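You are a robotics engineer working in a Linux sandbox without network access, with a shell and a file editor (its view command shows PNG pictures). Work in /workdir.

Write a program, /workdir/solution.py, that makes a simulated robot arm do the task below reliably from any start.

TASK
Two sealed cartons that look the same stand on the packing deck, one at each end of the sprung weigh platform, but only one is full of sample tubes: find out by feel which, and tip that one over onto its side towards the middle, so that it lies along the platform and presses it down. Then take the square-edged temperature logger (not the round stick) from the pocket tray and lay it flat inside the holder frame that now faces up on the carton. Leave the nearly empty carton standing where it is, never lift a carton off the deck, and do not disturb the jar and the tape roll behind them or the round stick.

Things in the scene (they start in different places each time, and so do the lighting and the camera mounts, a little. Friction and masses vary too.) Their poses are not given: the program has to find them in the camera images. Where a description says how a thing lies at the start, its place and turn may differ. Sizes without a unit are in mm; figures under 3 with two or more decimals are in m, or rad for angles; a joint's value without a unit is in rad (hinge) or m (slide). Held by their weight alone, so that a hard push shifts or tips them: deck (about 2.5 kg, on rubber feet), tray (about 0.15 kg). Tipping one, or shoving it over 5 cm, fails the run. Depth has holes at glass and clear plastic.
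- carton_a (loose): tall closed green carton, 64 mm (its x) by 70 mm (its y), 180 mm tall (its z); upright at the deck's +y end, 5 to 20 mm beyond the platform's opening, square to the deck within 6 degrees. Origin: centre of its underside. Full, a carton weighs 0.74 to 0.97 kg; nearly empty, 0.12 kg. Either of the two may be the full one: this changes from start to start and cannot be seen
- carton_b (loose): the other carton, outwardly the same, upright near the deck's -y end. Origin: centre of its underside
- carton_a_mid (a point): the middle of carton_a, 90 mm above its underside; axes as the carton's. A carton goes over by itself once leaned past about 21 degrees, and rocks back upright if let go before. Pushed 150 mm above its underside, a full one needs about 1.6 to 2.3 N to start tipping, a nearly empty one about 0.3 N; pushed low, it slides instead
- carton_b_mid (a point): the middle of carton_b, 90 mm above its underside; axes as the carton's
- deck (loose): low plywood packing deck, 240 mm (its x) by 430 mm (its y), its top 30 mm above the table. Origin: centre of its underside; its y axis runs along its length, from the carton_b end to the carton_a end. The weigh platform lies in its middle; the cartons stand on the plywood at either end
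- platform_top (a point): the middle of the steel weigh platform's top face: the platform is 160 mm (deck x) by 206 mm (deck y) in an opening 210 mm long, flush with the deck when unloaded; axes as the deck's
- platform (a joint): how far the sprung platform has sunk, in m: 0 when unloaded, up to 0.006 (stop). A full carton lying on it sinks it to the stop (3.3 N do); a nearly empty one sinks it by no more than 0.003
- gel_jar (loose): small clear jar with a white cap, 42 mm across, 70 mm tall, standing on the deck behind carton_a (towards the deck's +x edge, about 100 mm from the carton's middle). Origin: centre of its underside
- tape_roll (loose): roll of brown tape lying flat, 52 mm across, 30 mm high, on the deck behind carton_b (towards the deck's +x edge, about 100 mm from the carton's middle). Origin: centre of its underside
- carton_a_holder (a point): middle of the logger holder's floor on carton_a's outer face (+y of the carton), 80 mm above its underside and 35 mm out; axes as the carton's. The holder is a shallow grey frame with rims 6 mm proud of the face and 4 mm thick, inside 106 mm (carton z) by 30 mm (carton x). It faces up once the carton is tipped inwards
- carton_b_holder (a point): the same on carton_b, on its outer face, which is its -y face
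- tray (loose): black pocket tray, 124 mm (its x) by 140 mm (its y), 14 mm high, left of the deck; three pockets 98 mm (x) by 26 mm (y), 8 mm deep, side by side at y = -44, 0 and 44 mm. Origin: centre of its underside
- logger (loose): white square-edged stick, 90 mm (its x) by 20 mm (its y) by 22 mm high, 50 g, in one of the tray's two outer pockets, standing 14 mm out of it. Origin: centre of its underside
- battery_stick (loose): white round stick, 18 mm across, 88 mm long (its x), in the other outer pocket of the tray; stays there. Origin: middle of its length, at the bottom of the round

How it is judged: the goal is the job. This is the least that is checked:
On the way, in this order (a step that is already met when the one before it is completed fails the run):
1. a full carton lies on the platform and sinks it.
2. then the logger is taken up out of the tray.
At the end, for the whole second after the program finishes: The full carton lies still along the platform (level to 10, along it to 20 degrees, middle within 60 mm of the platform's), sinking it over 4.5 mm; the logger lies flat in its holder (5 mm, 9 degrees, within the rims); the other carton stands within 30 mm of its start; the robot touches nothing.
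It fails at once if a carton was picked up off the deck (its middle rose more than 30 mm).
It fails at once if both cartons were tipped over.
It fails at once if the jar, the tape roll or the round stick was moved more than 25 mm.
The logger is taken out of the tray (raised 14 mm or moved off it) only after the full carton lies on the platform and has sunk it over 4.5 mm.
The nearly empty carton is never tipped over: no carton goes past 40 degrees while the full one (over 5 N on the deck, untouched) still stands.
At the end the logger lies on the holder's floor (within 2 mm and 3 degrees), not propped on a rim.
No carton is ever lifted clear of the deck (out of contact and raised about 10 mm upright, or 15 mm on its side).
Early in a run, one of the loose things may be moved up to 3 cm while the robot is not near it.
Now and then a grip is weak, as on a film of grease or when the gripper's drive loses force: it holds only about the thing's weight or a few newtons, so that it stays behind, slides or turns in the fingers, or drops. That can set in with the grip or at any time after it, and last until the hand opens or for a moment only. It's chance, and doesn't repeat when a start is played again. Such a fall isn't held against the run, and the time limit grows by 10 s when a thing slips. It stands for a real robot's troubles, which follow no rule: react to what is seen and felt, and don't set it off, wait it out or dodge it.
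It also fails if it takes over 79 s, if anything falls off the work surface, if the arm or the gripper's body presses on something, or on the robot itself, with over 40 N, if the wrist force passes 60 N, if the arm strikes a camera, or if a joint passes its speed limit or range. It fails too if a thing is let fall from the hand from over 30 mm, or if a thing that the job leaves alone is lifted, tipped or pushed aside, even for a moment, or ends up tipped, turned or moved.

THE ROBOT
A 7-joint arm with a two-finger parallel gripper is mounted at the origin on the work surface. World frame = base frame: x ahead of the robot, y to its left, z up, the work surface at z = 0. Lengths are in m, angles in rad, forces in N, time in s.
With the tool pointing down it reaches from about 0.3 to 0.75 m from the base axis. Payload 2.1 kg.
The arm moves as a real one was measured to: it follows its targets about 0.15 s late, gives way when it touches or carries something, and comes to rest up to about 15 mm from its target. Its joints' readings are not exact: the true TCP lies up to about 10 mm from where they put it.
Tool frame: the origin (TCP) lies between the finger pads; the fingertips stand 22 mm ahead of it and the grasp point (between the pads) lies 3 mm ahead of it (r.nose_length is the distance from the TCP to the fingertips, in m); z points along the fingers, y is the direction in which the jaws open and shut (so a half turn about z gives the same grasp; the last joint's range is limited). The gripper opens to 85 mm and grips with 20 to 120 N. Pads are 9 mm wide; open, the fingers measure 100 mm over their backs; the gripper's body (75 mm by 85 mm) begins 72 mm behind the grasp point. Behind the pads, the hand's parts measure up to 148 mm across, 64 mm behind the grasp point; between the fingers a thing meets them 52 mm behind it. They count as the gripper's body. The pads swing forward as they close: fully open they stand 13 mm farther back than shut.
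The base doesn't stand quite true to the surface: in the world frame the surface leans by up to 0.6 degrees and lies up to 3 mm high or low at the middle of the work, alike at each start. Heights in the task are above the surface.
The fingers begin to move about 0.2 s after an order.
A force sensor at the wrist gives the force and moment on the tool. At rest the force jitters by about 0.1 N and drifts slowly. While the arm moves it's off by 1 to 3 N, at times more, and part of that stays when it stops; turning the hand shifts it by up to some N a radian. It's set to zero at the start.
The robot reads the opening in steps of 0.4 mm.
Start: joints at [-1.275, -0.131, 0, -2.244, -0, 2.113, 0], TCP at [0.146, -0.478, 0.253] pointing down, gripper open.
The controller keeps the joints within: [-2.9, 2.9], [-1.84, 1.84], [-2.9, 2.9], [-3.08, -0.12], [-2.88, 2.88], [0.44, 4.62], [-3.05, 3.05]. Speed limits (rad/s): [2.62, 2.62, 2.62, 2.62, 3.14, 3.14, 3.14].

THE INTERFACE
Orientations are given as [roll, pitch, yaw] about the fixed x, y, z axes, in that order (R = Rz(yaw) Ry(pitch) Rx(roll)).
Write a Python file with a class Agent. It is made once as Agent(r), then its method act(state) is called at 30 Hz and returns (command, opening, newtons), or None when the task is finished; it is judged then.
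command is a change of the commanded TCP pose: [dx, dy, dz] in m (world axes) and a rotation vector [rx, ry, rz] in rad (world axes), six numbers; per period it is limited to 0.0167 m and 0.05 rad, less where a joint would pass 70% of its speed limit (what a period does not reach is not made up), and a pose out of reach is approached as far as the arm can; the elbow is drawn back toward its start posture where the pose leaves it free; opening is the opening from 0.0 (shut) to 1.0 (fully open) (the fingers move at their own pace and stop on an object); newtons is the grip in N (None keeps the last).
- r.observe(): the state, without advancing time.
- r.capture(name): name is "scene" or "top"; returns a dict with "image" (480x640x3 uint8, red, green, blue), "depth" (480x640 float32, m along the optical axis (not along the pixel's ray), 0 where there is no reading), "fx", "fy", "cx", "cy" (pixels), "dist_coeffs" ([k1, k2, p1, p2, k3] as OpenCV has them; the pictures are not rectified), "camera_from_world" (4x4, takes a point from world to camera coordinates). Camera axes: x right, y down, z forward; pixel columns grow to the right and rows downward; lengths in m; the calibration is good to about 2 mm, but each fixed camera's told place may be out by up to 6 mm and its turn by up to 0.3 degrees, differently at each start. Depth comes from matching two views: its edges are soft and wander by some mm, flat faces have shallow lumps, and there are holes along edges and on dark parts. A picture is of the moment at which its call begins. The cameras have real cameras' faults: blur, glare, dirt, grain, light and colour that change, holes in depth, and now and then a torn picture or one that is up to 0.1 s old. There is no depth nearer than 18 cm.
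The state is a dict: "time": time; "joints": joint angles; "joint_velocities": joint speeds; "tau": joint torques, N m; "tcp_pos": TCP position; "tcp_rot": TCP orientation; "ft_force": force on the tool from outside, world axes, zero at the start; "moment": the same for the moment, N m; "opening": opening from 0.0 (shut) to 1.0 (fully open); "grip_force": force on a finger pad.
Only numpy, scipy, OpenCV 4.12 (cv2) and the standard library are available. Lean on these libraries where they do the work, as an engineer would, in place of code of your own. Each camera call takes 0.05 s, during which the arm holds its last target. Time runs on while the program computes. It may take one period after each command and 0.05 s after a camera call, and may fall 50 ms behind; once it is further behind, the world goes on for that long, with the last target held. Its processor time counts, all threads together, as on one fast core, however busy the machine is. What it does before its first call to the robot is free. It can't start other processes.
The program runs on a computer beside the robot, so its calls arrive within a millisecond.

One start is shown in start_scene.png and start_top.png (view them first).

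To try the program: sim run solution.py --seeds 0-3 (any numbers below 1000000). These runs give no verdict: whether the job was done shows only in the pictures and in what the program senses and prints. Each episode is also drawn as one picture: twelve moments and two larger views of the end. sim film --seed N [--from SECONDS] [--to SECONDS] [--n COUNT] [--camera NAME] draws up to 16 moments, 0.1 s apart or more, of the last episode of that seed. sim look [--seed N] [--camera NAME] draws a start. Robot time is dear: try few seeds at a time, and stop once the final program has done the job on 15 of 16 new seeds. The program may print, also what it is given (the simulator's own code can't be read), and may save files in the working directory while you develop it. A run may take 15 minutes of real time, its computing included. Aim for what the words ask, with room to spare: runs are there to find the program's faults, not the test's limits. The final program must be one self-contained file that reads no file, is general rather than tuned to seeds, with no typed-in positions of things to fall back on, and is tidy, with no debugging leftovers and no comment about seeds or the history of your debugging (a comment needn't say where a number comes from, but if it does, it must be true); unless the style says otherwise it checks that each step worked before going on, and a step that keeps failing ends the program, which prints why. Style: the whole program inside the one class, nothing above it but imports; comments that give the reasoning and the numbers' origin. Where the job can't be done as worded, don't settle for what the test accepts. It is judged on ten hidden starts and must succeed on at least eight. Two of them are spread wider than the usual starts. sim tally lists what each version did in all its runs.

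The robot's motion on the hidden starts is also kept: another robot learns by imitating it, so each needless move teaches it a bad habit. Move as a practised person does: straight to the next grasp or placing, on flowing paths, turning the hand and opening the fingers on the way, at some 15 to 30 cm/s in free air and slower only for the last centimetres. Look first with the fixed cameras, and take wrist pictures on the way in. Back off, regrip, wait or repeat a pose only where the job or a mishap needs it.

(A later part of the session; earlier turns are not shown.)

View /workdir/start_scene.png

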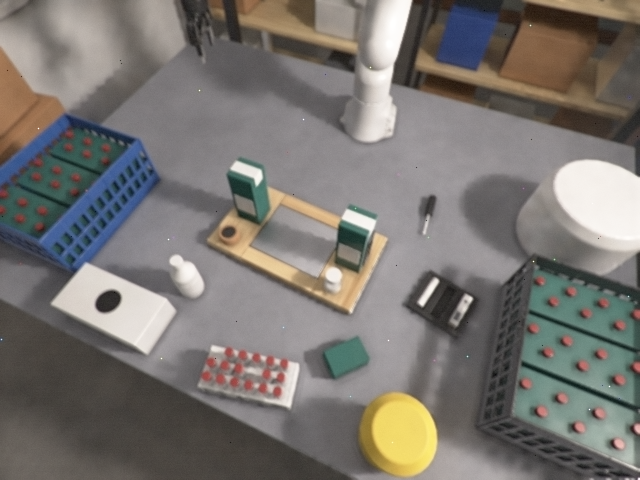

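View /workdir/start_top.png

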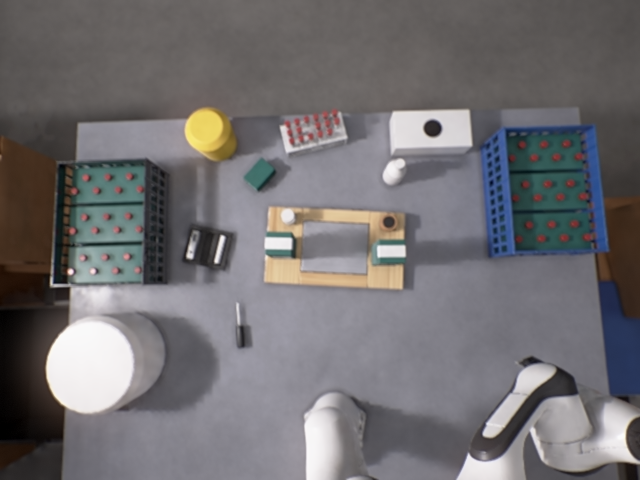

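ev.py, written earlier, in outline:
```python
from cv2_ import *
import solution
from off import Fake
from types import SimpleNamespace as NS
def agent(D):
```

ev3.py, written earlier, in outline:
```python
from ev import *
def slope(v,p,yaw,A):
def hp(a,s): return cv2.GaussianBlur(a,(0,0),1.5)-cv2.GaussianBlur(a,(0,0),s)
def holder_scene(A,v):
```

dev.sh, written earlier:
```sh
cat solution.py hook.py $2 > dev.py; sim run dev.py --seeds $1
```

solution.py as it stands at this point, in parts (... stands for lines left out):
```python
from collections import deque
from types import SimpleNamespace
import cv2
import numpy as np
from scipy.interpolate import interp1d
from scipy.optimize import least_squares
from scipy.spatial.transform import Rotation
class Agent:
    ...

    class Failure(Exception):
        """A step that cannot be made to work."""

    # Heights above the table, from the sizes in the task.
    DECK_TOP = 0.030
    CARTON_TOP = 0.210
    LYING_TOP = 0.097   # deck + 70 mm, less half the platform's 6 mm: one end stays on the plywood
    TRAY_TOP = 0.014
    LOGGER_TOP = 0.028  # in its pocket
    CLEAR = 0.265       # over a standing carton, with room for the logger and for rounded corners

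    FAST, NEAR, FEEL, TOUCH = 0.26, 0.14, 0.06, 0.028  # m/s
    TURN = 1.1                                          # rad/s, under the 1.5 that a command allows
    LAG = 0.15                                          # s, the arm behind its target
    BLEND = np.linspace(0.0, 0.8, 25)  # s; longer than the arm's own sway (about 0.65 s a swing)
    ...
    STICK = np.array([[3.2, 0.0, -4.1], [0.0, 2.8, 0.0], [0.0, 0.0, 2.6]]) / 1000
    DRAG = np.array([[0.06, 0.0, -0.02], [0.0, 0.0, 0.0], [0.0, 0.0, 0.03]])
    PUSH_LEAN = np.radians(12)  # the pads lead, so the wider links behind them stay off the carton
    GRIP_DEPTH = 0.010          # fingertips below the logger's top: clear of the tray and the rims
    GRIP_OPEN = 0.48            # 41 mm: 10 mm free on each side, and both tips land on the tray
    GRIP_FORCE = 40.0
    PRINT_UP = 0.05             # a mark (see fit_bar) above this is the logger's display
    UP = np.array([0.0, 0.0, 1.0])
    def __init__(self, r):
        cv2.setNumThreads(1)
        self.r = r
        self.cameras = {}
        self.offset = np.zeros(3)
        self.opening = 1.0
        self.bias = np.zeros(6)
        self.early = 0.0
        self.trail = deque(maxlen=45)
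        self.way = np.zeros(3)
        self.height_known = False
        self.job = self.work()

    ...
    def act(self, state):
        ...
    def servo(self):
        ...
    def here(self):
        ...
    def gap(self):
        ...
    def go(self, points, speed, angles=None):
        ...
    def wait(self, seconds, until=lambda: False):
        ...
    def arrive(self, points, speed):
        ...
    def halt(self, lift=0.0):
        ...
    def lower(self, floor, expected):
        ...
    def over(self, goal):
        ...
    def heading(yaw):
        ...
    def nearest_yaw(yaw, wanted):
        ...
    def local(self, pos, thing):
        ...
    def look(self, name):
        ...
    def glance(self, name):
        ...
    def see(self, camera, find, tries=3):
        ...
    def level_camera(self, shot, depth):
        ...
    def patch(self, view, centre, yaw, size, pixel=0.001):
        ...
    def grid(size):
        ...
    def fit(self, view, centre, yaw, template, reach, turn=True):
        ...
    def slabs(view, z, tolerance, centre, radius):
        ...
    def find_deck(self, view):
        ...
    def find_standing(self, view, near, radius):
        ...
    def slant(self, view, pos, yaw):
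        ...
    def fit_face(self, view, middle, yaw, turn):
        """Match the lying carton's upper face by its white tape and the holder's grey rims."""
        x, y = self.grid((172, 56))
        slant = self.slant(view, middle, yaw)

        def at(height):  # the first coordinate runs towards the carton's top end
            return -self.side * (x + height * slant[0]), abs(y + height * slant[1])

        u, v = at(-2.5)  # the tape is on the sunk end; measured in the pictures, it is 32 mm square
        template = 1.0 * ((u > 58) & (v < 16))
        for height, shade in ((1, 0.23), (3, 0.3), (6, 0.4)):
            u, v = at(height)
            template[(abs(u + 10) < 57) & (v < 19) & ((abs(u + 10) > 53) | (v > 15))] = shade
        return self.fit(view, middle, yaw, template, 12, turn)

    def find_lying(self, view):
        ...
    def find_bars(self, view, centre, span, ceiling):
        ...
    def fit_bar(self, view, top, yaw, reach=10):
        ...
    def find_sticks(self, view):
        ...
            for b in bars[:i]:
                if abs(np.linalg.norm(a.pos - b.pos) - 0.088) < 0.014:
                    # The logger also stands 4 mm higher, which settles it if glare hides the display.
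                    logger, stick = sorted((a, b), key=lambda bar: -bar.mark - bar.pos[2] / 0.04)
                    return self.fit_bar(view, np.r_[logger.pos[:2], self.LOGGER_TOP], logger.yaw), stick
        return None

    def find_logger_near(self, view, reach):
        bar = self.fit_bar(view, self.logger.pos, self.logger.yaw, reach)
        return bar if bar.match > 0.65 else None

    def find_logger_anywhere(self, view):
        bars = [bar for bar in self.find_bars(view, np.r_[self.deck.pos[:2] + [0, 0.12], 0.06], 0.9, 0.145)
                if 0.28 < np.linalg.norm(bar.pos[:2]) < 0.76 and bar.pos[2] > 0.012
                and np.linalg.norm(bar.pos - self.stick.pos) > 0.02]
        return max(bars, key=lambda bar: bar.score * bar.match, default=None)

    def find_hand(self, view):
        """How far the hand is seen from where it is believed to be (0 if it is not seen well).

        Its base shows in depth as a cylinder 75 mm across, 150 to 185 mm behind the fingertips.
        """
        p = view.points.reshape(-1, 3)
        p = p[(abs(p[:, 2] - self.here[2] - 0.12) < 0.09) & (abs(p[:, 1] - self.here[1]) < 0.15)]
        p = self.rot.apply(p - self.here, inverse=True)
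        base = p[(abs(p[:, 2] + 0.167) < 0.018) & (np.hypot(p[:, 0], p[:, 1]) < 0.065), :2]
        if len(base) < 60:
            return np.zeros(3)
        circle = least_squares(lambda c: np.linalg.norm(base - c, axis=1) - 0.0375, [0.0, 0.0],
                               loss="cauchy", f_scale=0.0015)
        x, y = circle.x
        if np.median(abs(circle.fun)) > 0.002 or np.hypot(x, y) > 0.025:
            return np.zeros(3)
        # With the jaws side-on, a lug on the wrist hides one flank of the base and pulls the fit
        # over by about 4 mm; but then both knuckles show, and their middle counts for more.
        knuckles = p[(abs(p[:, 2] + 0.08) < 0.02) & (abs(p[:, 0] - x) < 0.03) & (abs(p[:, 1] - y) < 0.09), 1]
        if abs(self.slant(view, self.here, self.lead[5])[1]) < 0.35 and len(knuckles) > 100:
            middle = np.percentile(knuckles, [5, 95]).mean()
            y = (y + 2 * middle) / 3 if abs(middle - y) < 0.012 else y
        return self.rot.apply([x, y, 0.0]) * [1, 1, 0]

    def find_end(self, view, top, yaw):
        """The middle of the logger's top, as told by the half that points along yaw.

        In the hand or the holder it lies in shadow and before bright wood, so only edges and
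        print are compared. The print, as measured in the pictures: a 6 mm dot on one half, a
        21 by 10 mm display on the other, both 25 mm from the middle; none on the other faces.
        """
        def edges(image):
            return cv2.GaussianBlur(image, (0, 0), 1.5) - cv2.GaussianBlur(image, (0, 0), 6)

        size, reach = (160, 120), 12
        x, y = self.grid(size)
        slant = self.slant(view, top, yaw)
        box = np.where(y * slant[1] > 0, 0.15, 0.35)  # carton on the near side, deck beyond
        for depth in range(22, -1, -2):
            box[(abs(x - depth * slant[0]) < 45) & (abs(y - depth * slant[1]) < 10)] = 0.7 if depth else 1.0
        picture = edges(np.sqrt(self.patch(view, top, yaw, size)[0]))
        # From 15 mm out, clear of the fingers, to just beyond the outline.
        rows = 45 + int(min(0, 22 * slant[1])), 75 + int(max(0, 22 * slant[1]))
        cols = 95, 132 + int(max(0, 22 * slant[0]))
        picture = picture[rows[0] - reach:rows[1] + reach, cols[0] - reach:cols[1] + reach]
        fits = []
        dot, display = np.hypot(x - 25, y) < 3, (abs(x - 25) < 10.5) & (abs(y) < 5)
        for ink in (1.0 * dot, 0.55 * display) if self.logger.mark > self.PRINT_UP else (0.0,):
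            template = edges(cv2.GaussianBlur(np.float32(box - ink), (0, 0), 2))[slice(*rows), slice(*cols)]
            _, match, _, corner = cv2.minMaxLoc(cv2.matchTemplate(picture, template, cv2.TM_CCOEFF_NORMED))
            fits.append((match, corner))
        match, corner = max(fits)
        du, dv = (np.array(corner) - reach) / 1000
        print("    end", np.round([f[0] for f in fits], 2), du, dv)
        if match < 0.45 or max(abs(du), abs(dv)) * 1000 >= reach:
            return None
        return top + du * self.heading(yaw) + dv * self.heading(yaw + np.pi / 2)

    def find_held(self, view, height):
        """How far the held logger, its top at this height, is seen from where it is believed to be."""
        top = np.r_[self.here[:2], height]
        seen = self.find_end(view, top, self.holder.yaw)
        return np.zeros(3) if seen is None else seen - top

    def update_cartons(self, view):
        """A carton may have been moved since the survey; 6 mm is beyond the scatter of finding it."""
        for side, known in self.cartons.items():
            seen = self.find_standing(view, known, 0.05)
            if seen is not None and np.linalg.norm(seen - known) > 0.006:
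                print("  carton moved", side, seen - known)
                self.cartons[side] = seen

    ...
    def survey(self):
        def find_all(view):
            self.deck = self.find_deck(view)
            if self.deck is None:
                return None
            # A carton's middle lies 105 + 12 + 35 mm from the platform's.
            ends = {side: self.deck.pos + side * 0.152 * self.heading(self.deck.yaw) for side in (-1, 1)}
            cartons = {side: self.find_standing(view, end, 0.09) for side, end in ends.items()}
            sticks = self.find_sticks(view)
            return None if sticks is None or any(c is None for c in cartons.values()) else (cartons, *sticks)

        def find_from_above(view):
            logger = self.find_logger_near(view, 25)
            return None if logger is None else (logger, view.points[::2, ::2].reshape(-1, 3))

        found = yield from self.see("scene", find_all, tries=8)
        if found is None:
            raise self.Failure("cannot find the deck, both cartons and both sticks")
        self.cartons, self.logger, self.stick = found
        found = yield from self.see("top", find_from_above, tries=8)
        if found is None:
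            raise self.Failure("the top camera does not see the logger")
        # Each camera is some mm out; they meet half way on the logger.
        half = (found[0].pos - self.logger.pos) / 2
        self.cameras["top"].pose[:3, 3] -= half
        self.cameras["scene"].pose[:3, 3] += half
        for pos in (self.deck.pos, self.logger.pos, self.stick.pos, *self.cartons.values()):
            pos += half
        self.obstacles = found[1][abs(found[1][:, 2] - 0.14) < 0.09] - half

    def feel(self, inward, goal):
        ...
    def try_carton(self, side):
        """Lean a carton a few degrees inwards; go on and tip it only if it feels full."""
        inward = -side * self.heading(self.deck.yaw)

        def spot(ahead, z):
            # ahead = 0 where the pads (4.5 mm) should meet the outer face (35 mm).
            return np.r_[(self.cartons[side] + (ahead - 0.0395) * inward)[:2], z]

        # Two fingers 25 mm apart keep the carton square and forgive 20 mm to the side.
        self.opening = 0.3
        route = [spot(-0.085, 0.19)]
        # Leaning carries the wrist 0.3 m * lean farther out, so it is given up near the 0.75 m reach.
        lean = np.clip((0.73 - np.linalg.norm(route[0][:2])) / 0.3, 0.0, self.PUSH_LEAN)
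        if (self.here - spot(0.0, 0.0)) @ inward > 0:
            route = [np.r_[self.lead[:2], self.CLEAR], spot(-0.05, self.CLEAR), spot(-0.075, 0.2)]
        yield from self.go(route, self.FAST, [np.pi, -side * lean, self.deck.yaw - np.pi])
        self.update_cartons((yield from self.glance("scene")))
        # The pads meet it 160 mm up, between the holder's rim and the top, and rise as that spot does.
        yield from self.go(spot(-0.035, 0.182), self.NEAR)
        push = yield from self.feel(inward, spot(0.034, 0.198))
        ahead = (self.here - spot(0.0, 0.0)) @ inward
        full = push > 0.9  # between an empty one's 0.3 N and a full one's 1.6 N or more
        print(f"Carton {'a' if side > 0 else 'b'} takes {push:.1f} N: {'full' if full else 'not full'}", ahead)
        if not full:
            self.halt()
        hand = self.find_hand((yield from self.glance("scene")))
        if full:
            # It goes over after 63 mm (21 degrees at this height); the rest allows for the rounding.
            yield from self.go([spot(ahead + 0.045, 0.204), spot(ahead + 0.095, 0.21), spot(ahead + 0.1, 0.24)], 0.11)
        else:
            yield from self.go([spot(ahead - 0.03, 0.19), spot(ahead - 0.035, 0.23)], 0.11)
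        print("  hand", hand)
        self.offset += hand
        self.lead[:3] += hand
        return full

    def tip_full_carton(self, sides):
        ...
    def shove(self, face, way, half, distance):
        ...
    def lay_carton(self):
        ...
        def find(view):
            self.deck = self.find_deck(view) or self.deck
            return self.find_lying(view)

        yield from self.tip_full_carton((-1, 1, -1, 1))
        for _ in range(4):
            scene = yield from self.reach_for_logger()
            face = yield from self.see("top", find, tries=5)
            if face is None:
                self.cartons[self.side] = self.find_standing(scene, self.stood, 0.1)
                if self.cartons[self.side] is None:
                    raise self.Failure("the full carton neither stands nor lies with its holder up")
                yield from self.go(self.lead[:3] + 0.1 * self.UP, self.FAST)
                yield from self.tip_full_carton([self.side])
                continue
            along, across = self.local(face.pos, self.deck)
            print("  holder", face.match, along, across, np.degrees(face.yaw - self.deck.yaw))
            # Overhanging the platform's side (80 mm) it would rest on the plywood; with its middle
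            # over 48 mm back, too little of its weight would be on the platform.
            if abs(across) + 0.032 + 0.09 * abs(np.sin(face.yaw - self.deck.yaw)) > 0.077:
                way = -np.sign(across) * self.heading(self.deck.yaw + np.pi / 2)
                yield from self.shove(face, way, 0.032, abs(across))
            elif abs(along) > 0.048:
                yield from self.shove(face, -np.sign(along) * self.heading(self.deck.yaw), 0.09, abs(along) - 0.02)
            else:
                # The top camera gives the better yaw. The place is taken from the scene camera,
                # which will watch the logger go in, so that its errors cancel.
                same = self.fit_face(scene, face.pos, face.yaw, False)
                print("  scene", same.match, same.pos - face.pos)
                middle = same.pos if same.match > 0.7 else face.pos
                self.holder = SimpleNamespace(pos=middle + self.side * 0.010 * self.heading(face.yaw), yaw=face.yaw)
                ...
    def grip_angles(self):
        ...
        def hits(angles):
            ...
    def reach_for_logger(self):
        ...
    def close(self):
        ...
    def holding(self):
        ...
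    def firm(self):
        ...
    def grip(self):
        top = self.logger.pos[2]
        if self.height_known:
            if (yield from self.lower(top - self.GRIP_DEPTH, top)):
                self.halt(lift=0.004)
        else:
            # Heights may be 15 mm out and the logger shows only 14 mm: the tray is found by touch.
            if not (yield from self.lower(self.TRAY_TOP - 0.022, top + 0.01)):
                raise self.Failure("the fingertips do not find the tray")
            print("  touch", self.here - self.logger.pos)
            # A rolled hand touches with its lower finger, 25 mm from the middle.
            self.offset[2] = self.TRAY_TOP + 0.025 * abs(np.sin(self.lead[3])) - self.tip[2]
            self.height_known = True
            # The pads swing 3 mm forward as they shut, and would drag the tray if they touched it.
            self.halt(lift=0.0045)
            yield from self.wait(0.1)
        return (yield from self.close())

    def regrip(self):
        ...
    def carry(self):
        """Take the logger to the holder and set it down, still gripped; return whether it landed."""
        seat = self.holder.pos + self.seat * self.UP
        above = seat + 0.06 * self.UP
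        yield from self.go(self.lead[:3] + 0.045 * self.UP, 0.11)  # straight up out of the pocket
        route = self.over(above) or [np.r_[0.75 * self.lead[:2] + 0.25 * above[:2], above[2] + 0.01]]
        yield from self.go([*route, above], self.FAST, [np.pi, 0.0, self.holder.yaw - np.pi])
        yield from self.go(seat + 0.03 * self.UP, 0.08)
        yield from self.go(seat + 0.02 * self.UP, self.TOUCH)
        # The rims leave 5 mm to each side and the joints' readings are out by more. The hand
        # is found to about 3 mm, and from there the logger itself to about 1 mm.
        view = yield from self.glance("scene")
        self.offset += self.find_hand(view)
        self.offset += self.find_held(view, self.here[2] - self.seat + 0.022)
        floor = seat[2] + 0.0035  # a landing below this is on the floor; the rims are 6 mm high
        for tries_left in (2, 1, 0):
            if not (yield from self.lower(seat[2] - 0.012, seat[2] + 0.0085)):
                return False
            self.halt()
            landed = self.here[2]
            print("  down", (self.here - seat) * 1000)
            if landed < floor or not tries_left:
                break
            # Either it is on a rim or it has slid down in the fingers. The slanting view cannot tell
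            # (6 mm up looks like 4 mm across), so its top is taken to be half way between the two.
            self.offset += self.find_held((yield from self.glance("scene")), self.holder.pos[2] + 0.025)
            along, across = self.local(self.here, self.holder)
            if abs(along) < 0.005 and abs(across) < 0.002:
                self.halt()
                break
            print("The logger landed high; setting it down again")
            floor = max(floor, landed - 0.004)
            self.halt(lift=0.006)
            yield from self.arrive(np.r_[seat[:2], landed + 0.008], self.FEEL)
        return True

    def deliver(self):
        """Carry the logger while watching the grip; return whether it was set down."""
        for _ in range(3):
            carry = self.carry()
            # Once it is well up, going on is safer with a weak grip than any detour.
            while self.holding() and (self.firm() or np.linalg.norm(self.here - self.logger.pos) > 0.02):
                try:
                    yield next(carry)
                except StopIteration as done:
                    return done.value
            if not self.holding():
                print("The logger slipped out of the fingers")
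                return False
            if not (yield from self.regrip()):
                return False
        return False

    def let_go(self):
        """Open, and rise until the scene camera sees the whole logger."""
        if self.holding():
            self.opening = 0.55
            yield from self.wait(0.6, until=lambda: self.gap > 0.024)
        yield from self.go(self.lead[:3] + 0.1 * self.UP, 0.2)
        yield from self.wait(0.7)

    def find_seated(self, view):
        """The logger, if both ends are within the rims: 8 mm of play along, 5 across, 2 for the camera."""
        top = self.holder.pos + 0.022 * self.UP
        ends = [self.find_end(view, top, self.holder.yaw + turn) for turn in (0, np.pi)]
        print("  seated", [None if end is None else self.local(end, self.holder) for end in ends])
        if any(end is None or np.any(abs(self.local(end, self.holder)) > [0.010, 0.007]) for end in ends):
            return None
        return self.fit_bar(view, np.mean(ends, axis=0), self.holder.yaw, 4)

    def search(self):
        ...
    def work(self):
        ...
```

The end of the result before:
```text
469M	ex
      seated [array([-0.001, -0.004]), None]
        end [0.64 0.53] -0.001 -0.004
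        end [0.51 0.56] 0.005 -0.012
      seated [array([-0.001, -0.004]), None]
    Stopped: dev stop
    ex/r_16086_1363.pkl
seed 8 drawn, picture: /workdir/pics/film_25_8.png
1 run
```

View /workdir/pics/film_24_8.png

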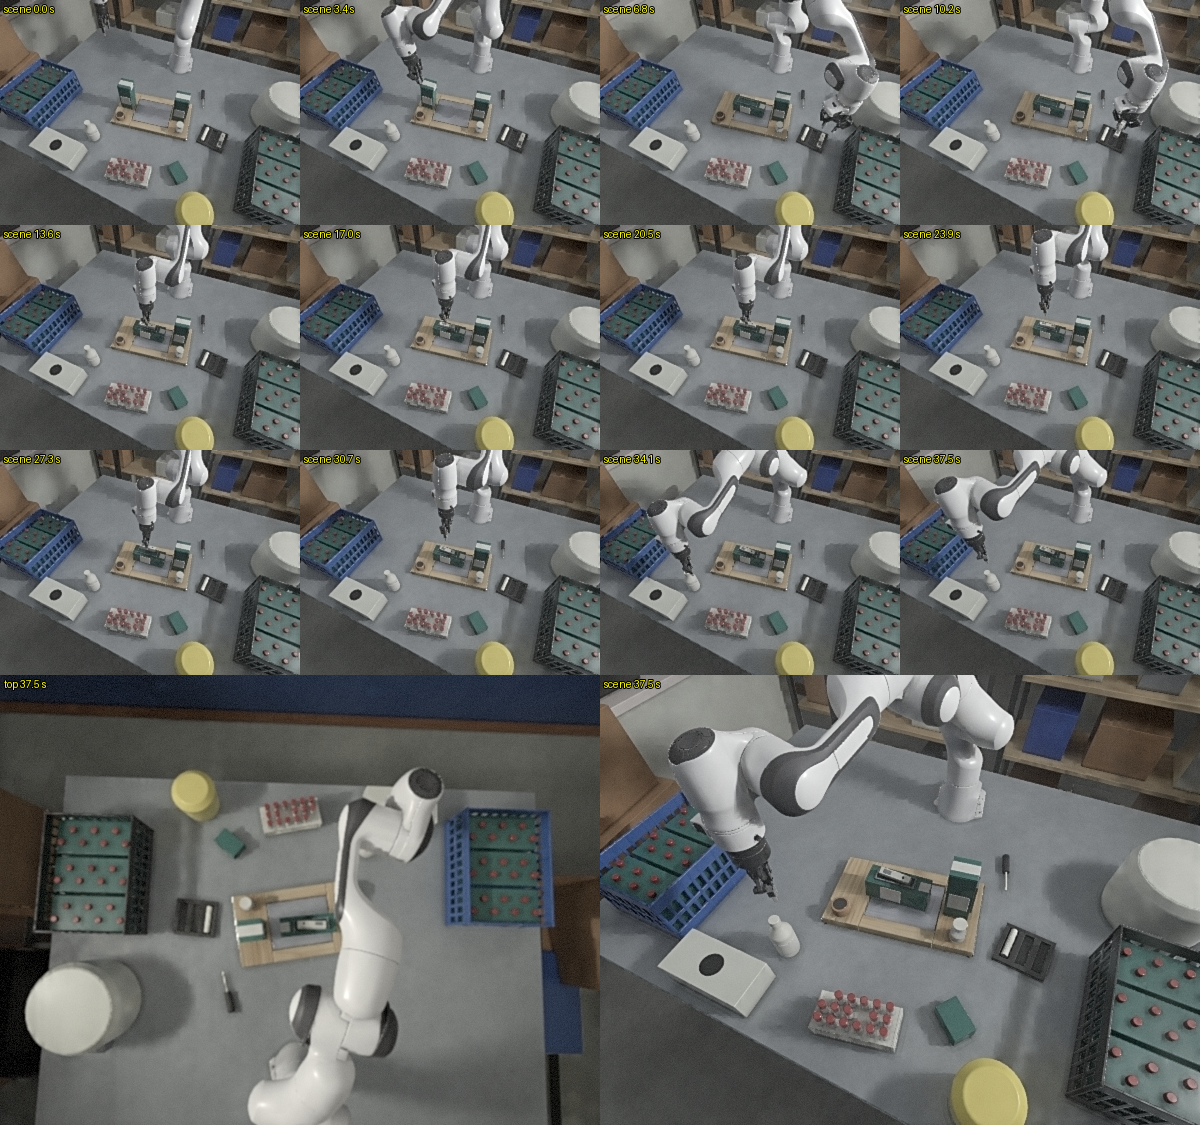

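```bash
cd /workdir; cat > ev5.py <<'E'
from ev import *
import sys
rows=[]
for f in sys.argv[1:]:
    D=load(f);A=agent(D);H=A.holder;r=[]
    cs=[c for c in D['caps'] if c['name']=='scene'];car=[i for i,c in enumerate(cs) if 'carry' in c['where']][0]
    for c in (cs[car],cs[car+1],cs[-1],D['caps'][-2]):
        v=view(A,c);top=np.r_[A.here[:2],A.here[2]+.008] if c is cs[car] else H.pos+[0,0,.022];w=A.patch(v,top,H.yaw,(480,300),1/3000)[0];w=np.uint8(w/w.max()*255);w=cv2.cvtColor(w,8)
        cv2.rectangle(w,(240-135,120),(240+135,180),(0,0,255));r.append(w)
    rows.append(np.hstack(r))
cv2.imwrite('O.png',np.vstack(rows))
E
python3 ev5.py 16086_1363 16033_26976 16032_26977 16033_26978
```

View /workdir/O.png

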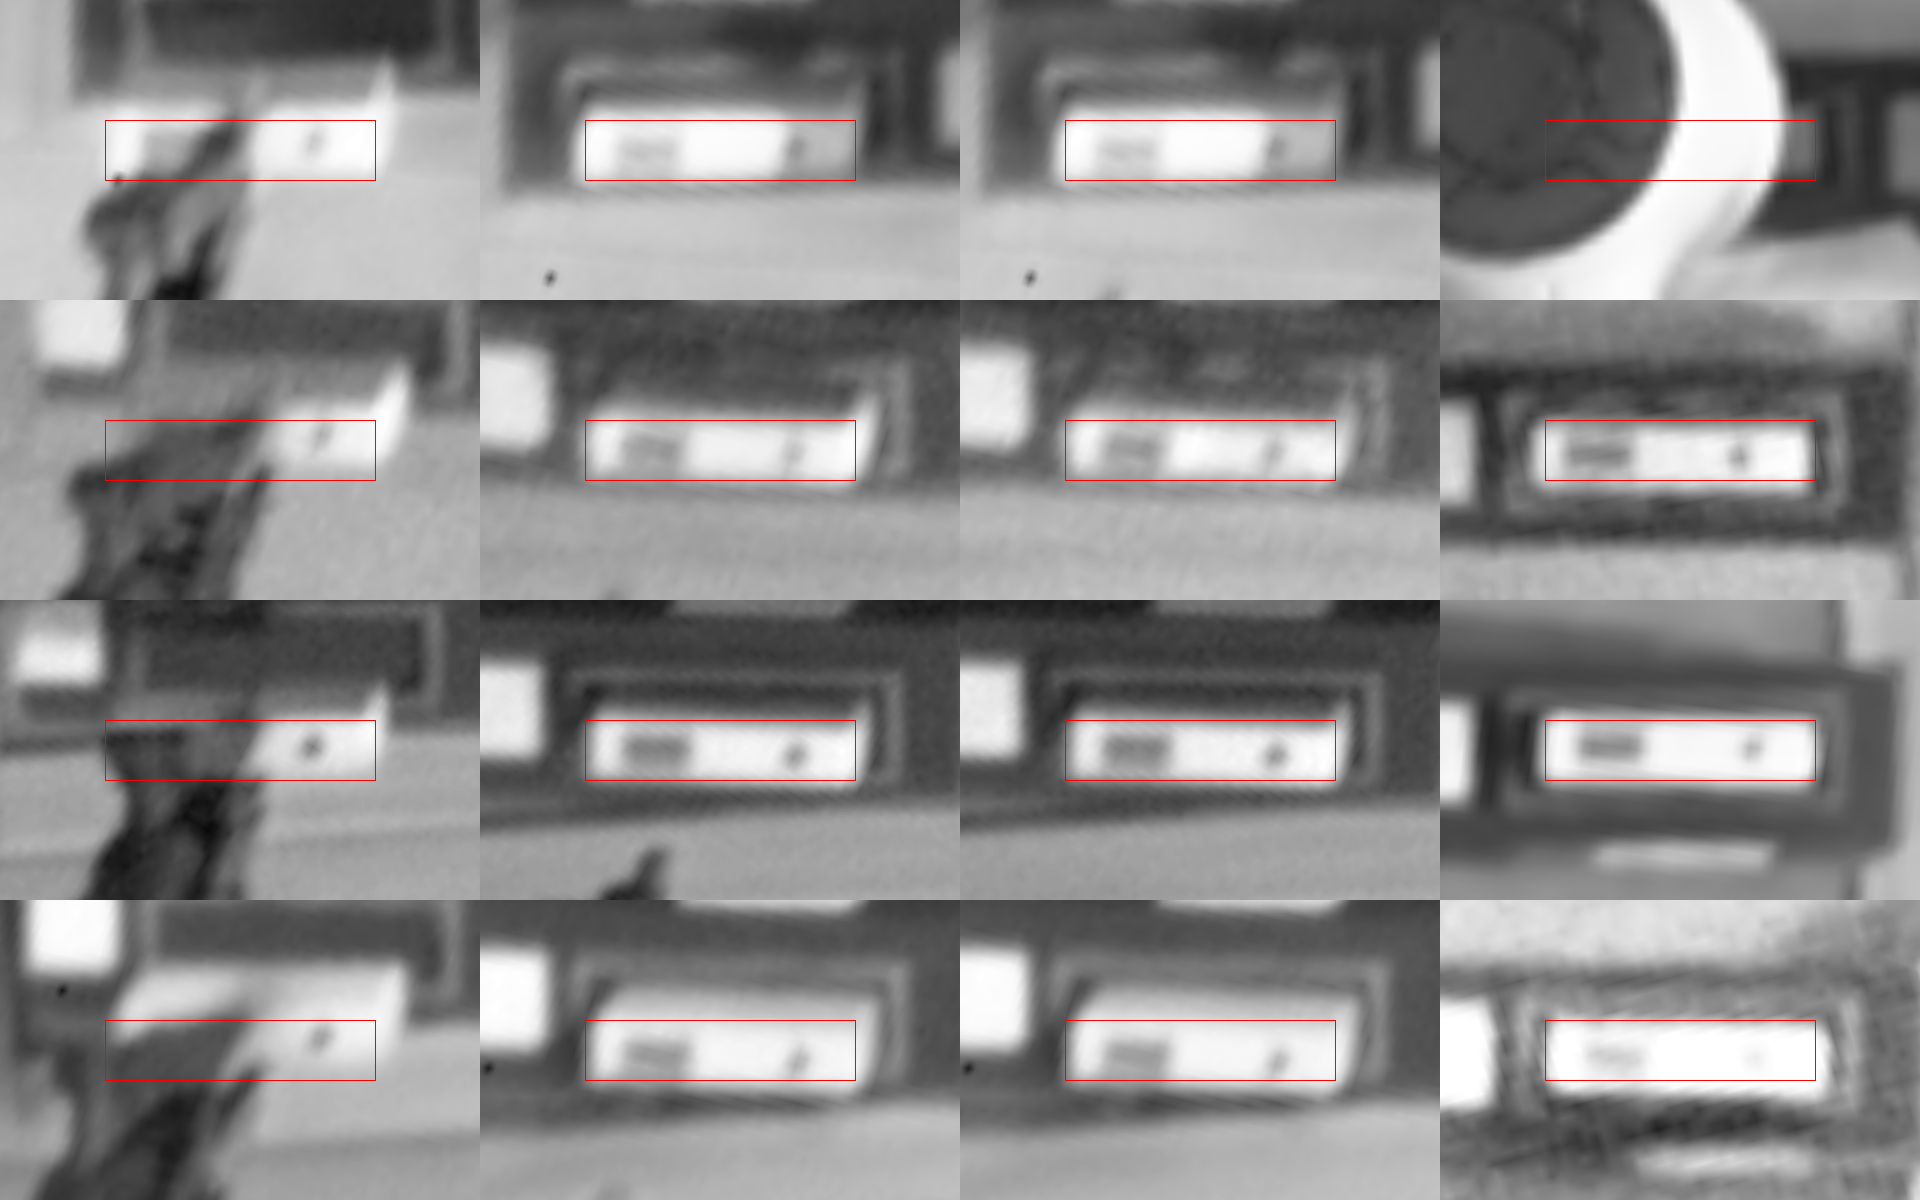

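```bash
cd /workdir; cat > ev6.py <<'E'
from ev import *
from ev3 import holder_scene
import itertools,time
def fe(A,view,top,yaw,P):
    def edges(image): return cv2.GaussianBlur(image,(0,0),1.5)-cv2.GaussianBlur(image,(0,0),P['sig'])
    size,reach=(160,120),12;x,y=A.grid(size);slant=A.slant(view,top,yaw)
    face=(abs(x)<45)&(abs(y)<10);body=np.any([(abs(x-d*slant[0])<45)&(abs(y-d*slant[1])<10) for d in range(0,23,2)],0)
    endf=np.any([(abs(x-d*slant[0]-44*np.sign(slant[0]))<1.5)&(abs(y-d*slant[1])<10) for d in range(0,23)],0)&~face&body
    pic=edges(np.sqrt(A.patch(view,top,yaw,size)[0]))
    rows=45+int(min(0,22*slant[1])),75+int(max(0,22*slant[1]));cols=95,132+int(max(0,22*slant[0]))
    cut=lambda a,r,c,k=0:a[r[0]-k:r[1]+k,c[0]-k:c[1]+k]
    E=lambda m:edges(cv2.GaussianBlur(np.float32(m),(0,0),2))
    Ef,Es,Ee,Eb=E(face),E(body&~face&~endf),E(endf),E(~body&(y*slant[1]<0))
    best=[]
    for ink,half in((P['dot']*(np.hypot(x-25,y)<3),8),(.5*((abs(x-25)<10.5)&(abs(y)<5)),15)):
        Ei=E(ink);M=np.max([cv2.matchTemplate(cut(pic,rows,cols,reach),cut(Ef+s*Es+e*Ee+b*Eb-Ei,rows,cols),cv2.TM_CCOEFF_NORMED) for s,e,b in itertools.product(P['s'],P['e'],P['b'])],0)
        r,c=(60-8,60+8),(105-half,105+half)
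        M2=cv2.matchTemplate(cut(pic,r,c,reach),cut(.3*Ef-Ei,r,c),cv2.TM_CCOEFF_NORMED)
        _,m,_,k=cv2.minMaxLoc((1-P['w'])*M+P['w']*M2);best.append((m,k))
    m,k=max(best);du,dv=(np.array(k)-reach)/1000
    return top+du*A.heading(yaw)+dv*A.heading(yaw+np.pi/2),m
S=[]
for f in F+['16033_26976','16032_26977','16033_26978','16086_1363']:
    D=load(f);A=agent(D);H=A.holder;cs=[c for c in D['caps'] if c['name']=='scene']
    if f in F:
        ly=[c for c in cs if 'lay' in c['where']];tk=[c for c in cs if 'take' in c['where']];sh=holder_scene(A,view(A,tk[1]))[0]
        T=A.fit_bar(view(A,D['caps'][-2]),H.pos+[0,0,.022],H.yaw,20).pos+sh;grip=tk[-1]['here'][2]-.028
        for c in ly[:5]: S.append((A,view(A,c),c['here']-[0,0,grip],H.yaw,T+c['tip']-ly[-1]['tip'],'h'))
        c=[c for c in cs if 'seated' in c['where']][0]
    else:
        loc={'16033_26976':(1.6,1.8),'16032_26977':(2.5,1.8),'16033_26978':(2,2.2),'16086_1363':(-2,-.5)}[f];T=H.pos+loc[0]*.001*A.heading(H.yaw)+loc[1]*.001*A.heading(H.yaw+np.pi/2)
        i=[i for i,c in enumerate(cs) if 'carry' in c['where']][0];c=cs[i];L=D['log'];j=[l for l in L if l['tag']=='let_go'][0]
        v=view(A,c);A.lead=np.r_[0,0,0,0,0,H.yaw];h=A.here+A.find_hand(v)
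        S.append((A,v,h+[0,0,.0062],H.yaw,T+c['tip']-j['tip'],'h'));c=cs[i+1]
    for turn in(0,np.pi): S.append((A,view(A,c),H.pos+[0,0,.022],H.yaw+turn,T,'s'))
base=dict(sig=6,dot=.7,s=[.7],e=[.7],b=[.2],w=0)
for ch in({},dict(s=[.25,.8],b=[0,.6]),dict(s=[.25,.8],e=[.4,1],b=[0,.6]),dict(s=[.25,.8],e=[.4,1],b=[0,.6],w=.3),dict(s=[.25,.8],e=[.4,1],b=[0,.6],w=.5),dict(s=[.25,.8],b=[0,.6],w=.4),dict(s=[.5],b=[.3],w=.5),dict(s=[.25,.8],b=[0,.6],w=.4,sig=4),dict(s=[.25,.8],b=[0,.6],w=.4,dot=.45)):
    P={**base,**ch};R=[]
    for A,v,top,yaw,T,k in S:
        p,m=fe(A,v,top,yaw,P);d=p-T;R.append((d@A.heading(A.holder.yaw)*1000,d@A.heading(A.holder.yaw+np.pi/2)*1000,m,k=='h'))
    R=np.array(R);print(ch)
    for k in(1,0): r=R[R[:,3]==k];print('   ',k,'mean',r[:,:2].mean(0).round(1),'sd',r[:,:2].std(0).round(2),'max',abs(r[:,:2]).max(0).round(1),'match',r[:,2].min().round(2),r[:,2].mean().round(2),end='')
    print('  null',np.percentile([fe(A,v,top+o,yaw,P)[1] for A,v,top,yaw,T,k in S[::4] for o in([.035,0,0],[-.035,0,0])],[50,100]).round(2))
E
python3 ev6.py
```

```text
Traceback (most recent call last):
  File "/workdir/ev6.py", line 40, in <module>
    p,m=fe(A,v,top,yaw,P);d=p-T;R.append((d@A.heading(A.holder.yaw)*1000,d@A.heading(A.holder.yaw+np.pi/2)*1000,m,k=='h'))
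        ~~^^^^^^^^^^^^^^^
  File "/workdir/ev6.py", line 19, in fe
    _,m,_,k=cv2.minMaxLoc((1-P['w'])*M+P['w']*M2);best.append((m,k))
                          ~~~~~~~~~~~~^~~~~~~~~~
ValueError: operands could not be broadcast together with shapes (25,23) (25,25)
```

```bash
cd /workdir; sed -i 's/size,reach=(160,120),12;x,y=A.grid(size)/size,reach=(200,120),12;x,y=A.grid(size)/; s/cols=95,132/cols=115,152/; s/(105-half,105+half)/(125-half,125+half)/' ev6.py; python3 ev6.py
```

```text
{}
    1 mean [-0.5 -0.7] sd [1.67 1.21] max [3.5 3.5] match 0.57 0.73    0 mean [-1.1  0.2] sd [1.76 3.25] max [ 6.  12.5] match 0.46 0.69  null [0.34 0.66]
{'s': [0.25, 0.8], 'b': [0, 0.6]}
    1 mean [-0.8 -0.7] sd [1.73 1.  ] max [3.5 2.6] match 0.65 0.77    0 mean [-1.3 -0.3] sd [1.65 3.41] max [ 6.  12.5] match 0.65 0.79  null [0.42 0.68]
{'s': [0.25, 0.8], 'e': [0.4, 1], 'b': [0, 0.6]}
    1 mean [-1.  -0.7] sd [1.76 1.08] max [3.6 2.6] match 0.65 0.81    0 mean [-1.6 -0.3] sd [1.77 3.41] max [ 7.  12.5] match 0.67 0.8  null [0.44 0.68]
{'s': [0.25, 0.8], 'e': [0.4, 1], 'b': [0, 0.6], 'w': 0.3}
    1 mean [-0.5 -0.7] sd [2.18 1.  ] max [4.6 2.5] match 0.64 0.82    0 mean [-0.2 -0.1] sd [2.09 3.16] max [ 4.  12.5] match 0.69 0.8  null [0.44 0.63]
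{'s': [0.25, 0.8], 'e': [0.4, 1], 'b': [0, 0.6], 'w': 0.5}
    1 mean [-0.4 -0.6] sd [2.18 0.97] max [4.6 2.5] match 0.67 0.83    0 mean [ 0.3 -0.1] sd [2.28 3.18] max [ 4.1 12.5] match 0.68 0.82  null [0.48 0.61]
{'s': [0.25, 0.8], 'b': [0, 0.6], 'w': 0.4}
    1 mean [-0.4 -0.7] sd [2.04 0.97] max [3.6 2.1] match 0.67 0.8    0 mean [ 0.1 -0.1] sd [1.96 3.14] max [ 4.  12.5] match 0.67 0.8  null [0.44 0.62]
{'s': [0.5], 'b': [0.3], 'w': 0.5}
    1 mean [-0.4 -0.6] sd [1.94 0.98] max [4.6 2.5] match 0.66 0.8    0 mean [ 0.5 -0.6] sd [2.17 1.22] max [4.1 2.8] match 0.64 0.79  null [0.42 0.59]
{'s': [0.25, 0.8], 'b': [0, 0.6], 'w': 0.4, 'sig': 4}
    1 mean [-0.4 -0.7] sd [2.02 0.99] max [3.6 2.5] match 0.68 0.8    0 mean [ 0.1 -0.7] sd [1.88 1.25] max [3.1 2.8] match 0.65 0.78  null [0.49 0.65]
{'s': [0.25, 0.8], 'b': [0, 0.6], 'w': 0.4, 'dot': 0.45}
    1 mean [-0.4 -0.7] sd [1.99 0.97] max [3.6 2.1] match 0.67 0.8    0 mean [ 0.1 -0.1] sd [1.96 3.14] max [ 4.  12.5] match 0.67 0.8  null [0.44 0.64]
```

```bash
cd /workdir; python3 - <<'E'
s=open('solution.py').read()
def rep(a,b):
    global s
    assert a in s,a
    s=s.replace(a,b)
def block(a,b,new):
    global s
    i=s.index(a);j=s.index(b,i) if b else len(s);s=s[:i]+new+s[j:]
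rep("LYING_TOP = 0.097   # deck + 70 mm, less half the platform's 6 mm: one end stays on the plywood","LYING_TOP = 0.0976  # deck + 70 mm, less 2.4 mm at the holder: only the far end sinks the full 6 mm")
rep("u, v = at(-2.5)","u, v = at(-3)")
rep("push > 0.9 ","push > 0.8 ")
rep("self.halt(lift=0.0045)","self.halt(lift=0.003)")
block("        size, reach = (160, 120)","    def update_cartons",'''        def scores(drawing, low, high):
            # Correlation over the box low..high (mm along, across), for each shift within reach.
            (c0, r0), (c1, r1) = (np.add(corner, (100, 60)).astype(int) for corner in (low, high))
            template = edges(cv2.GaussianBlur(np.float32(drawing), (0, 0), 2))[r0:r1, c0:c1]
            return cv2.matchTemplate(picture[r0 - reach:r1 + reach, c0 - reach:c1 + reach],
                                     template, cv2.TM_CCOEFF_NORMED)

        size, reach = (200, 120), 12
        picture = edges(np.sqrt(self.patch(view, top, yaw, size)[0]))
        x, y = self.grid(size)
        slant = self.slant(view, top, yaw)
        box = np.where(y * slant[1] > 0, 0.0, 0.3)  # dark carton on the near side, deck beyond
        for depth in range(22, -1, -2):
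            box[(abs(x - depth * slant[0]) < 45) & (abs(y - depth * slant[1]) < 10)] = 0.5 if depth else 1.0
        # From 15 mm out, clear of the fingers, to just beyond the outline.
        outline = (15, min(0, 22 * slant[1]) - 15), (52 + max(0, 22 * slant[0]), 15 + max(0, 22 * slant[1]))
        if self.logger.mark > self.PRINT_UP:
            # The outline shifts with the light and the print does not, so the print also scores alone.
            inks = (0.7 * (np.hypot(x - 25, y) < 3), 8), (0.5 * ((abs(x - 25) < 10.5) & (abs(y) < 5)), 15)
            face = 0.3 * (box == 1.0)
            maps = [(scores(box - ink, *outline) + scores(face - ink, (25 - half, -8), (25 + half, 8))) / 2
                    for ink, half in inks]
        else:
            maps = [scores(box, *outline)]
        _, match, _, corner = cv2.minMaxLoc(np.max(maps, axis=0))
        du, dv = np.array(corner) - reach
        print("    end", round(match, 2), du, dv)
        if match < 0.58 or max(abs(du), abs(dv)) == reach:  # true ones gave over 0.64, others under 0.6
            return None
        return top + (du * self.heading(yaw) + dv * self.heading(yaw + np.pi / 2)) / 1000

    def find_held(self, view, height):
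        """Correct the offset by where the held logger, its top at this height, is seen; False if it is not."""
        top = np.r_[self.here[:2], height]
        seen = self.find_end(view, top, self.holder.yaw)
        if seen is not None:
            self.offset += seen - top
        return seen is not None

''')
block("    def find_logger_near","    def find_hand",'''    def find_in_tray(self, view, reach):
        """The logger in its pocket, within reach mm of where it last lay."""
        if self.logger.pos[2] != self.LOGGER_TOP:
            return None
        bar = self.fit_bar(view, self.logger.pos, self.logger.yaw, reach)
        return bar if bar.match > 0.68 else None

    def find_fallen(self, view, first_view):
        """The logger anywhere within reach. Clutter is passed over by having been there from the first."""
        def is_new(bar):
            now, before = (self.patch(v, bar.pos, bar.yaw, (70, 12))[1] for v in (view, first_view))
            return np.mean(abs(now - before) > 0.008) > 0.5 or np.linalg.norm(bar.pos - self.logger.pos) < 0.03

        bars = [bar for bar in self.find_bars(view, np.r_[self.deck.pos[:2] + [0, 0.12], 0.06], 0.9, 0.145)
                if 0.28 < np.linalg.norm(bar.pos[:2]) < 0.76 and bar.pos[2] > 0.012 and is_new(bar)
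                and np.linalg.norm(bar.pos - self.stick.pos) > 0.025]
        return max(bars, key=lambda bar: bar.score * bar.match, default=None)

''')
s=s.replace("find_logger_near","find_in_tray")
rep("        def find_all(view):\n","        def find_all(view):\n            self.first_views[\"scene\"] = view\n")
rep("        self.cameras = {}\n","        self.cameras, self.first_views = {}, {}\n")
block("        def find_from_above","        found = yield from self.see(\"scene\"",'''        def find_from_above(view):
            self.first_views["top"] = view
            return self.find_in_tray(view, 25)

''')
rep("(found[0].pos - self.logger.pos)","(found.pos - self.logger.pos)")
rep("        self.obstacles = found[1][abs(found[1][:, 2] - 0.14) < 0.09] - half\n","""        points = self.first_views["top"].points[::2, ::2].reshape(-1, 3) - half
        self.obstacles = points[(points[:, 2] > 0.05) & (points[:, 2] < 0.23)]
""")
rep("                self.holder = SimpleNamespace(pos=middle","                self.cameras[\"top\"].pose[:3, 3] += middle - face.pos\n                self.holder = SimpleNamespace(pos=middle")
rep("        self.offset += self.find_held(view, self.here","        self.find_held(view, self.here")
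block("            if landed < floor or not","    def deliver",'''            if landed < floor:
                return True
            # Either it is on a rim or it has slid down in the fingers. The slanting view cannot tell
            # (6 mm up looks like 4 mm across), so its top is taken to be half way between the two.
            seen = self.find_held((yield from self.glance("scene")), self.holder.pos[2] + 0.025)
            inside = seen and np.all(abs(self.local(self.here, self.holder)) < [0.005, 0.002])
            if inside or not tries_left:
                self.halt()
                return inside
            print("The logger landed high; setting it down again")
            floor = max(floor, landed - 0.004)
            self.halt(lift=0.006)
            yield from self.arrive(np.r_[seat[:2], landed + 0.008], self.FEEL)

''')
rep('"""Take the logger to the holder and set it down, still gripped; return whether it landed."""','"""Take the logger to the holder and set it down, still gripped; return whether it is inside."""')
block("    def find_seated",None,'''    def within_rims(self, middle):
        """The rims leave 8 mm of play along and 5 across; 2 mm are added for the camera."""
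        return middle is not None and np.all(abs(self.local(middle, self.holder)) < [0.010, 0.007])

    def find_seated(self, view):
        """The logger, if both its halves are seen within the rims."""
        top = self.holder.pos + 0.022 * self.UP
        halves = [self.find_end(view, top, self.holder.yaw + turn) for turn in (0, np.pi)]
        print("  seated", [None if end is None else self.local(end, self.holder) for end in halves])
        return self.logger if all(map(self.within_rims, halves)) else None

    def search(self):
        """Find the logger after a mishap; leave the top camera's view only if it is out of its pocket."""
        seen = yield from self.see("scene", lambda view: self.find_in_tray(view, 10), tries=2)
        if seen is None or seen.mark < self.PRINT_UP:
            # High and close to the base, the arm hides nothing within reach.
            aside = 0.36 * self.heading(0.7) + 0.32 * self.UP
            yield from self.arrive([np.r_[self.lead[:2], 0.28], aside], self.FAST)
            for camera in ("top", "scene"):
                seen = yield from self.see(camera, lambda view: self.find_fallen(view, self.first_views[camera]))
                if seen is not None:
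                    break
            else:
                raise self.Failure("the logger is not to be seen within reach")
        print("  found", seen)
        self.logger = seen

    def lay_logger(self):
        for tries_left in (3, 2, 1, 0):
            landed = (yield from self.grip()) and (yield from self.deliver())
            yield from self.let_go()
            if landed and (yield from self.see("scene", self.find_seated)):
                return
            yield from self.search()
            # Glare can blind the scene camera; then the top camera has the last word.
            askew = self.nearest_yaw(self.logger.yaw - self.holder.yaw, 0.0)
            if landed and self.within_rims(self.logger.pos) and abs(askew) < np.radians(6):
                return
            if tries_left:
                yield from self.reach_for_logger()
        raise self.Failure("the logger would not go into the holder")

    def work(self):
        yield from self.survey()
        yield from self.lay_carton()
        yield from self.lay_logger()
        if self.logger.mark < self.PRINT_UP:
            print("The logger is in the holder, but its display is not seen: it may lie on its side")
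        else:
            print("Done: the logger lies in the holder of the full carton")
''')
open('solution.py','w').write(s)
E
cat > drop.py <<'E'

_B4=Agent
class Agent(_B4):
    def carry(s):
        first=not hasattr(s,'_d');s._d=1;g=_B4.carry(s)
        if not first: return (yield from g)
        t0=s.state['time']
        for _ in g:
            if s.state['time']-t0>DROP_T:
                s.opening=.6;yield from s.wait(.4);s.opening=0;yield from s.wait(3)
            yield
    def holding(s): return s.gap<.06 and s.gap>.012 if s.opening==.6 else _B4.holding(s) or (s.gap>.028 and s.opening==0 and getattr(s,'_d',0)==1 and s.here[2]>.06)
E
sh dev.sh 8-13 truth.py | grep -v "pushes\|  hand \[.*\]$"
```

```text
seed 8: ran (20.65 s, 0.07 s of it while the program computed)
  peaks (forces smoothed over 0.04 s; joint_speed as a share of its limit): {'wrist_N': 8.29, 'joint_speed': 0.29}
  printed:
    Carton b takes 1.6 N: full -0.005223196871911875
      holder 0.9478959903723414 -0.02025716537911641 0.013139010329754409 -1.6220718732681532
      scene 0.8837212324142456 [-0.0017 -0.0022  0.    ]
      touch [-0.0009 -0.0004 -0.0142]
      grip 0.017691744730679155 32.8396600484848 [-0.0025 -0.0005 -0.0087]
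        end 0.78 -1 -1
      down [0.452  0.2548 0.0112]
        end 0.66 1 -2
        end 0.64 -1 1
      seated [array([ 0.001, -0.002]), array([ 0.001, -0.001])]
    Done: the logger lies in the holder of the full carton
    T end 15.3667
    T stick [ 0.4938 -1.2648] carton [array([ 1.861, -0.173])]
    T top [-3.9651  1.0557] 0.7 0.91 0.19
    ex/r_16242_2436.pkl
seed 9: ran (24.82 s, 0.07 s of it while the program computed)
  peaks (forces smoothed over 0.04 s; joint_speed as a share of its limit): {'wrist_N': 7.5, 'joint_speed': 0.4}
  printed:
    Carton b takes 0.3 N: not full -0.010800409485373759
    Carton a takes 2.4 N: full 0.005711988334695591
      holder 0.9605792837320274 0.02847526914853517 -0.002802929951262786 3.6336610637887476
      scene 0.9648908972740173 [0. 0. 0.]
      touch [-0.0008 -0.0018 -0.0146]
      grip 0.017691744730679155 33.138790590343206 [-0.001  -0.0026 -0.0089]
        end 0.79 2 -1
      down [-1.8494  0.6182  0.6088]
        end 0.81 0 2
        end 0.86 -3 0
      seated [array([-0.   ,  0.002]), array([0.003, 0.   ])]
    Done: the logger lies in the holder of the full carton
    T end 19.0333
    T stick [0.0685 0.017 ] carton [array([-1.111, -0.284])]
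    T top [0.9603 0.1358] 2.1 0.92 0.07
    ex/r_16245_2433.pkl
seed 10: ran (24.09 s, 0.07 s of it while the program computed)
  peaks (forces smoothed over 0.04 s; joint_speed as a share of its limit): {'wrist_N': 7.36, 'joint_speed': 0.34}
  printed:
    Carton b takes 0.2 N: not full -0.0036724170253421094
    Carton a takes 1.9 N: full 0.0032066805528712886
      holder 0.9614522518790126 0.01819298081725331 0.003942250765588663 3.547709274637444
      scene 0.95700603723526 [ 0.001  -0.0001  0.    ]
      touch [-0.001  -0.0011 -0.01  ]
      grip 0.017691744730679155 30.03329014971314 [-0.002  -0.0008 -0.0035]
        end 0.76 -4 -1
      down [-0.0381  0.0667  1.4562]
        end 0.84 -1 5
        end 0.84 -1 -4
      seated [array([-0.001,  0.005]), array([0.001, 0.004])]
    Done: the logger lies in the holder of the full carton
    T end 18.675
    T stick [ 1.4999 -1.1414] carton [array([ 0.4113, -0.2587])]
    T top [-0.0532  4.3171] -0.1 0.94 0.26
    ex/r_16248_2434.pkl
seed 11: ran (20.22 s, 0.07 s of it while the program computed)
  peaks (forces smoothed over 0.04 s; joint_speed as a share of its limit): {'wrist_N': 7.19, 'joint_speed': 0.3}
  printed:
    Carton b takes 2.5 N: full -0.0018305538845590145
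      holder 0.8602835774418857 -0.015752085705781998 0.012016467736395033 1.2934109736227926
      scene 0.8839470148086548 [-0.0023 -0.0038  0.    ]
      touch [ 0.0009 -0.0011 -0.0144]
      grip 0.017691744730679155 33.13073897697697 [ 0.0025 -0.0006 -0.0091]
        end 0.79 6 -1
      down [1.6332 0.4741 0.6396]
        end 0.73 1 -2
        end 0.86 -1 1
      seated [array([ 0.001, -0.002]), array([ 0.001, -0.001])]
    Done: the logger lies in the holder of the full carton
    T end 14.8
    T stick [ 0.6469 -0.4537] carton [array([1.2323, 0.179 ])]
    T top [-6.6385  0.2317] 0.9 0.9 0.15
    ex/r_16244_2438.pkl
seed 12: ran (23.3 s, 0.05 s of it while the program computed)
  peaks (forces smoothed over 0.04 s; joint_speed as a share of its limit): {'wrist_N': 17.86, 'joint_speed': 0.35}
  printed:
    Carton b takes 1.0 N: full -0.008395632646868233
      holder 0.9675959043917989 -0.010593380171101289 0.006297023806847763 0.8496981898278437
      scene 0.9597905874252319 [0.0002 0.001  0.    ]
      touch [-0.0014 -0.0006 -0.0143]
      grip 0.017691744730679155 32.748381408660805 [ 0.0003  0.0002 -0.0089]
    The grip is weak; gripping again
      grip 0.018084894613583136 36.530739289361236 [ 0.0048  0.0007 -0.0119]
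        end 0.82 -3 2
      down [-0.7838  1.1443  0.2494]
        end 0.81 1 0
        end 0.89 -2 1
      seated [array([ 0.001, -0.   ]), array([ 0.002, -0.001])]
    Done: the logger lies in the holder of the full carton
    T end 17.7167
    T stick [-2.207  13.4357] carton [array([ 0.5254, -0.7004])]
    T top [ 1.4411 -1.5508] 3.1 0.94 0.22
    ex/r_16271_5152.pkl
seed 13: ran (22.51 s, 0.06 s of it while the program computed)
  peaks (forces smoothed over 0.04 s; joint_speed as a share of its limit): {'wrist_N': 8.16, 'joint_speed': 0.33}
  printed:
    Carton b takes 2.0 N: full -0.007191829803200337
      holder 0.9248844887119689 -0.013849714378635067 0.012184948953132097 3.127001846013584
      scene 0.9127300977706909 [-0.0022 -0.0018  0.    ]
      touch [ 0.0002 -0.0001 -0.0146]
      grip 0.017691744730679155 33.91875265346504 [ 0.0019  0.0012 -0.0099]
    The grip is weak; gripping again
      grip 0.018084894613583136 34.78981375694275 [ 0.0002 -0.0001 -0.0107]
        end 0.84 4 1
      down [1.1634 1.6104 1.0442]
        end 0.81 3 -2
        end 0.87 -3 1
      seated [array([ 0.003, -0.002]), array([ 0.003, -0.001])]
    Done: the logger lies in the holder of the full carton
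    T end 16.8917
    T stick [ 0.0464 -0.0905] carton [array([-2.5847,  0.9045])]
    T top [0.1596 1.0123] 0.5 0.95 0.25
    ex/r_16272_5534.pkl
seed 8 drawn, picture: /workdir/pics/film_31_8.png
seed 9 drawn, picture: /workdir/pics/film_31_9.png
seed 10 drawn, picture: /workdir/pics/film_31_10.png
seed 11 drawn, picture: /workdir/pics/film_31_11.png
seed 12 drawn, picture: /workdir/pics/film_31_12.png
seed 13 drawn, picture: /workdir/pics/film_31_13.png
6 run
```

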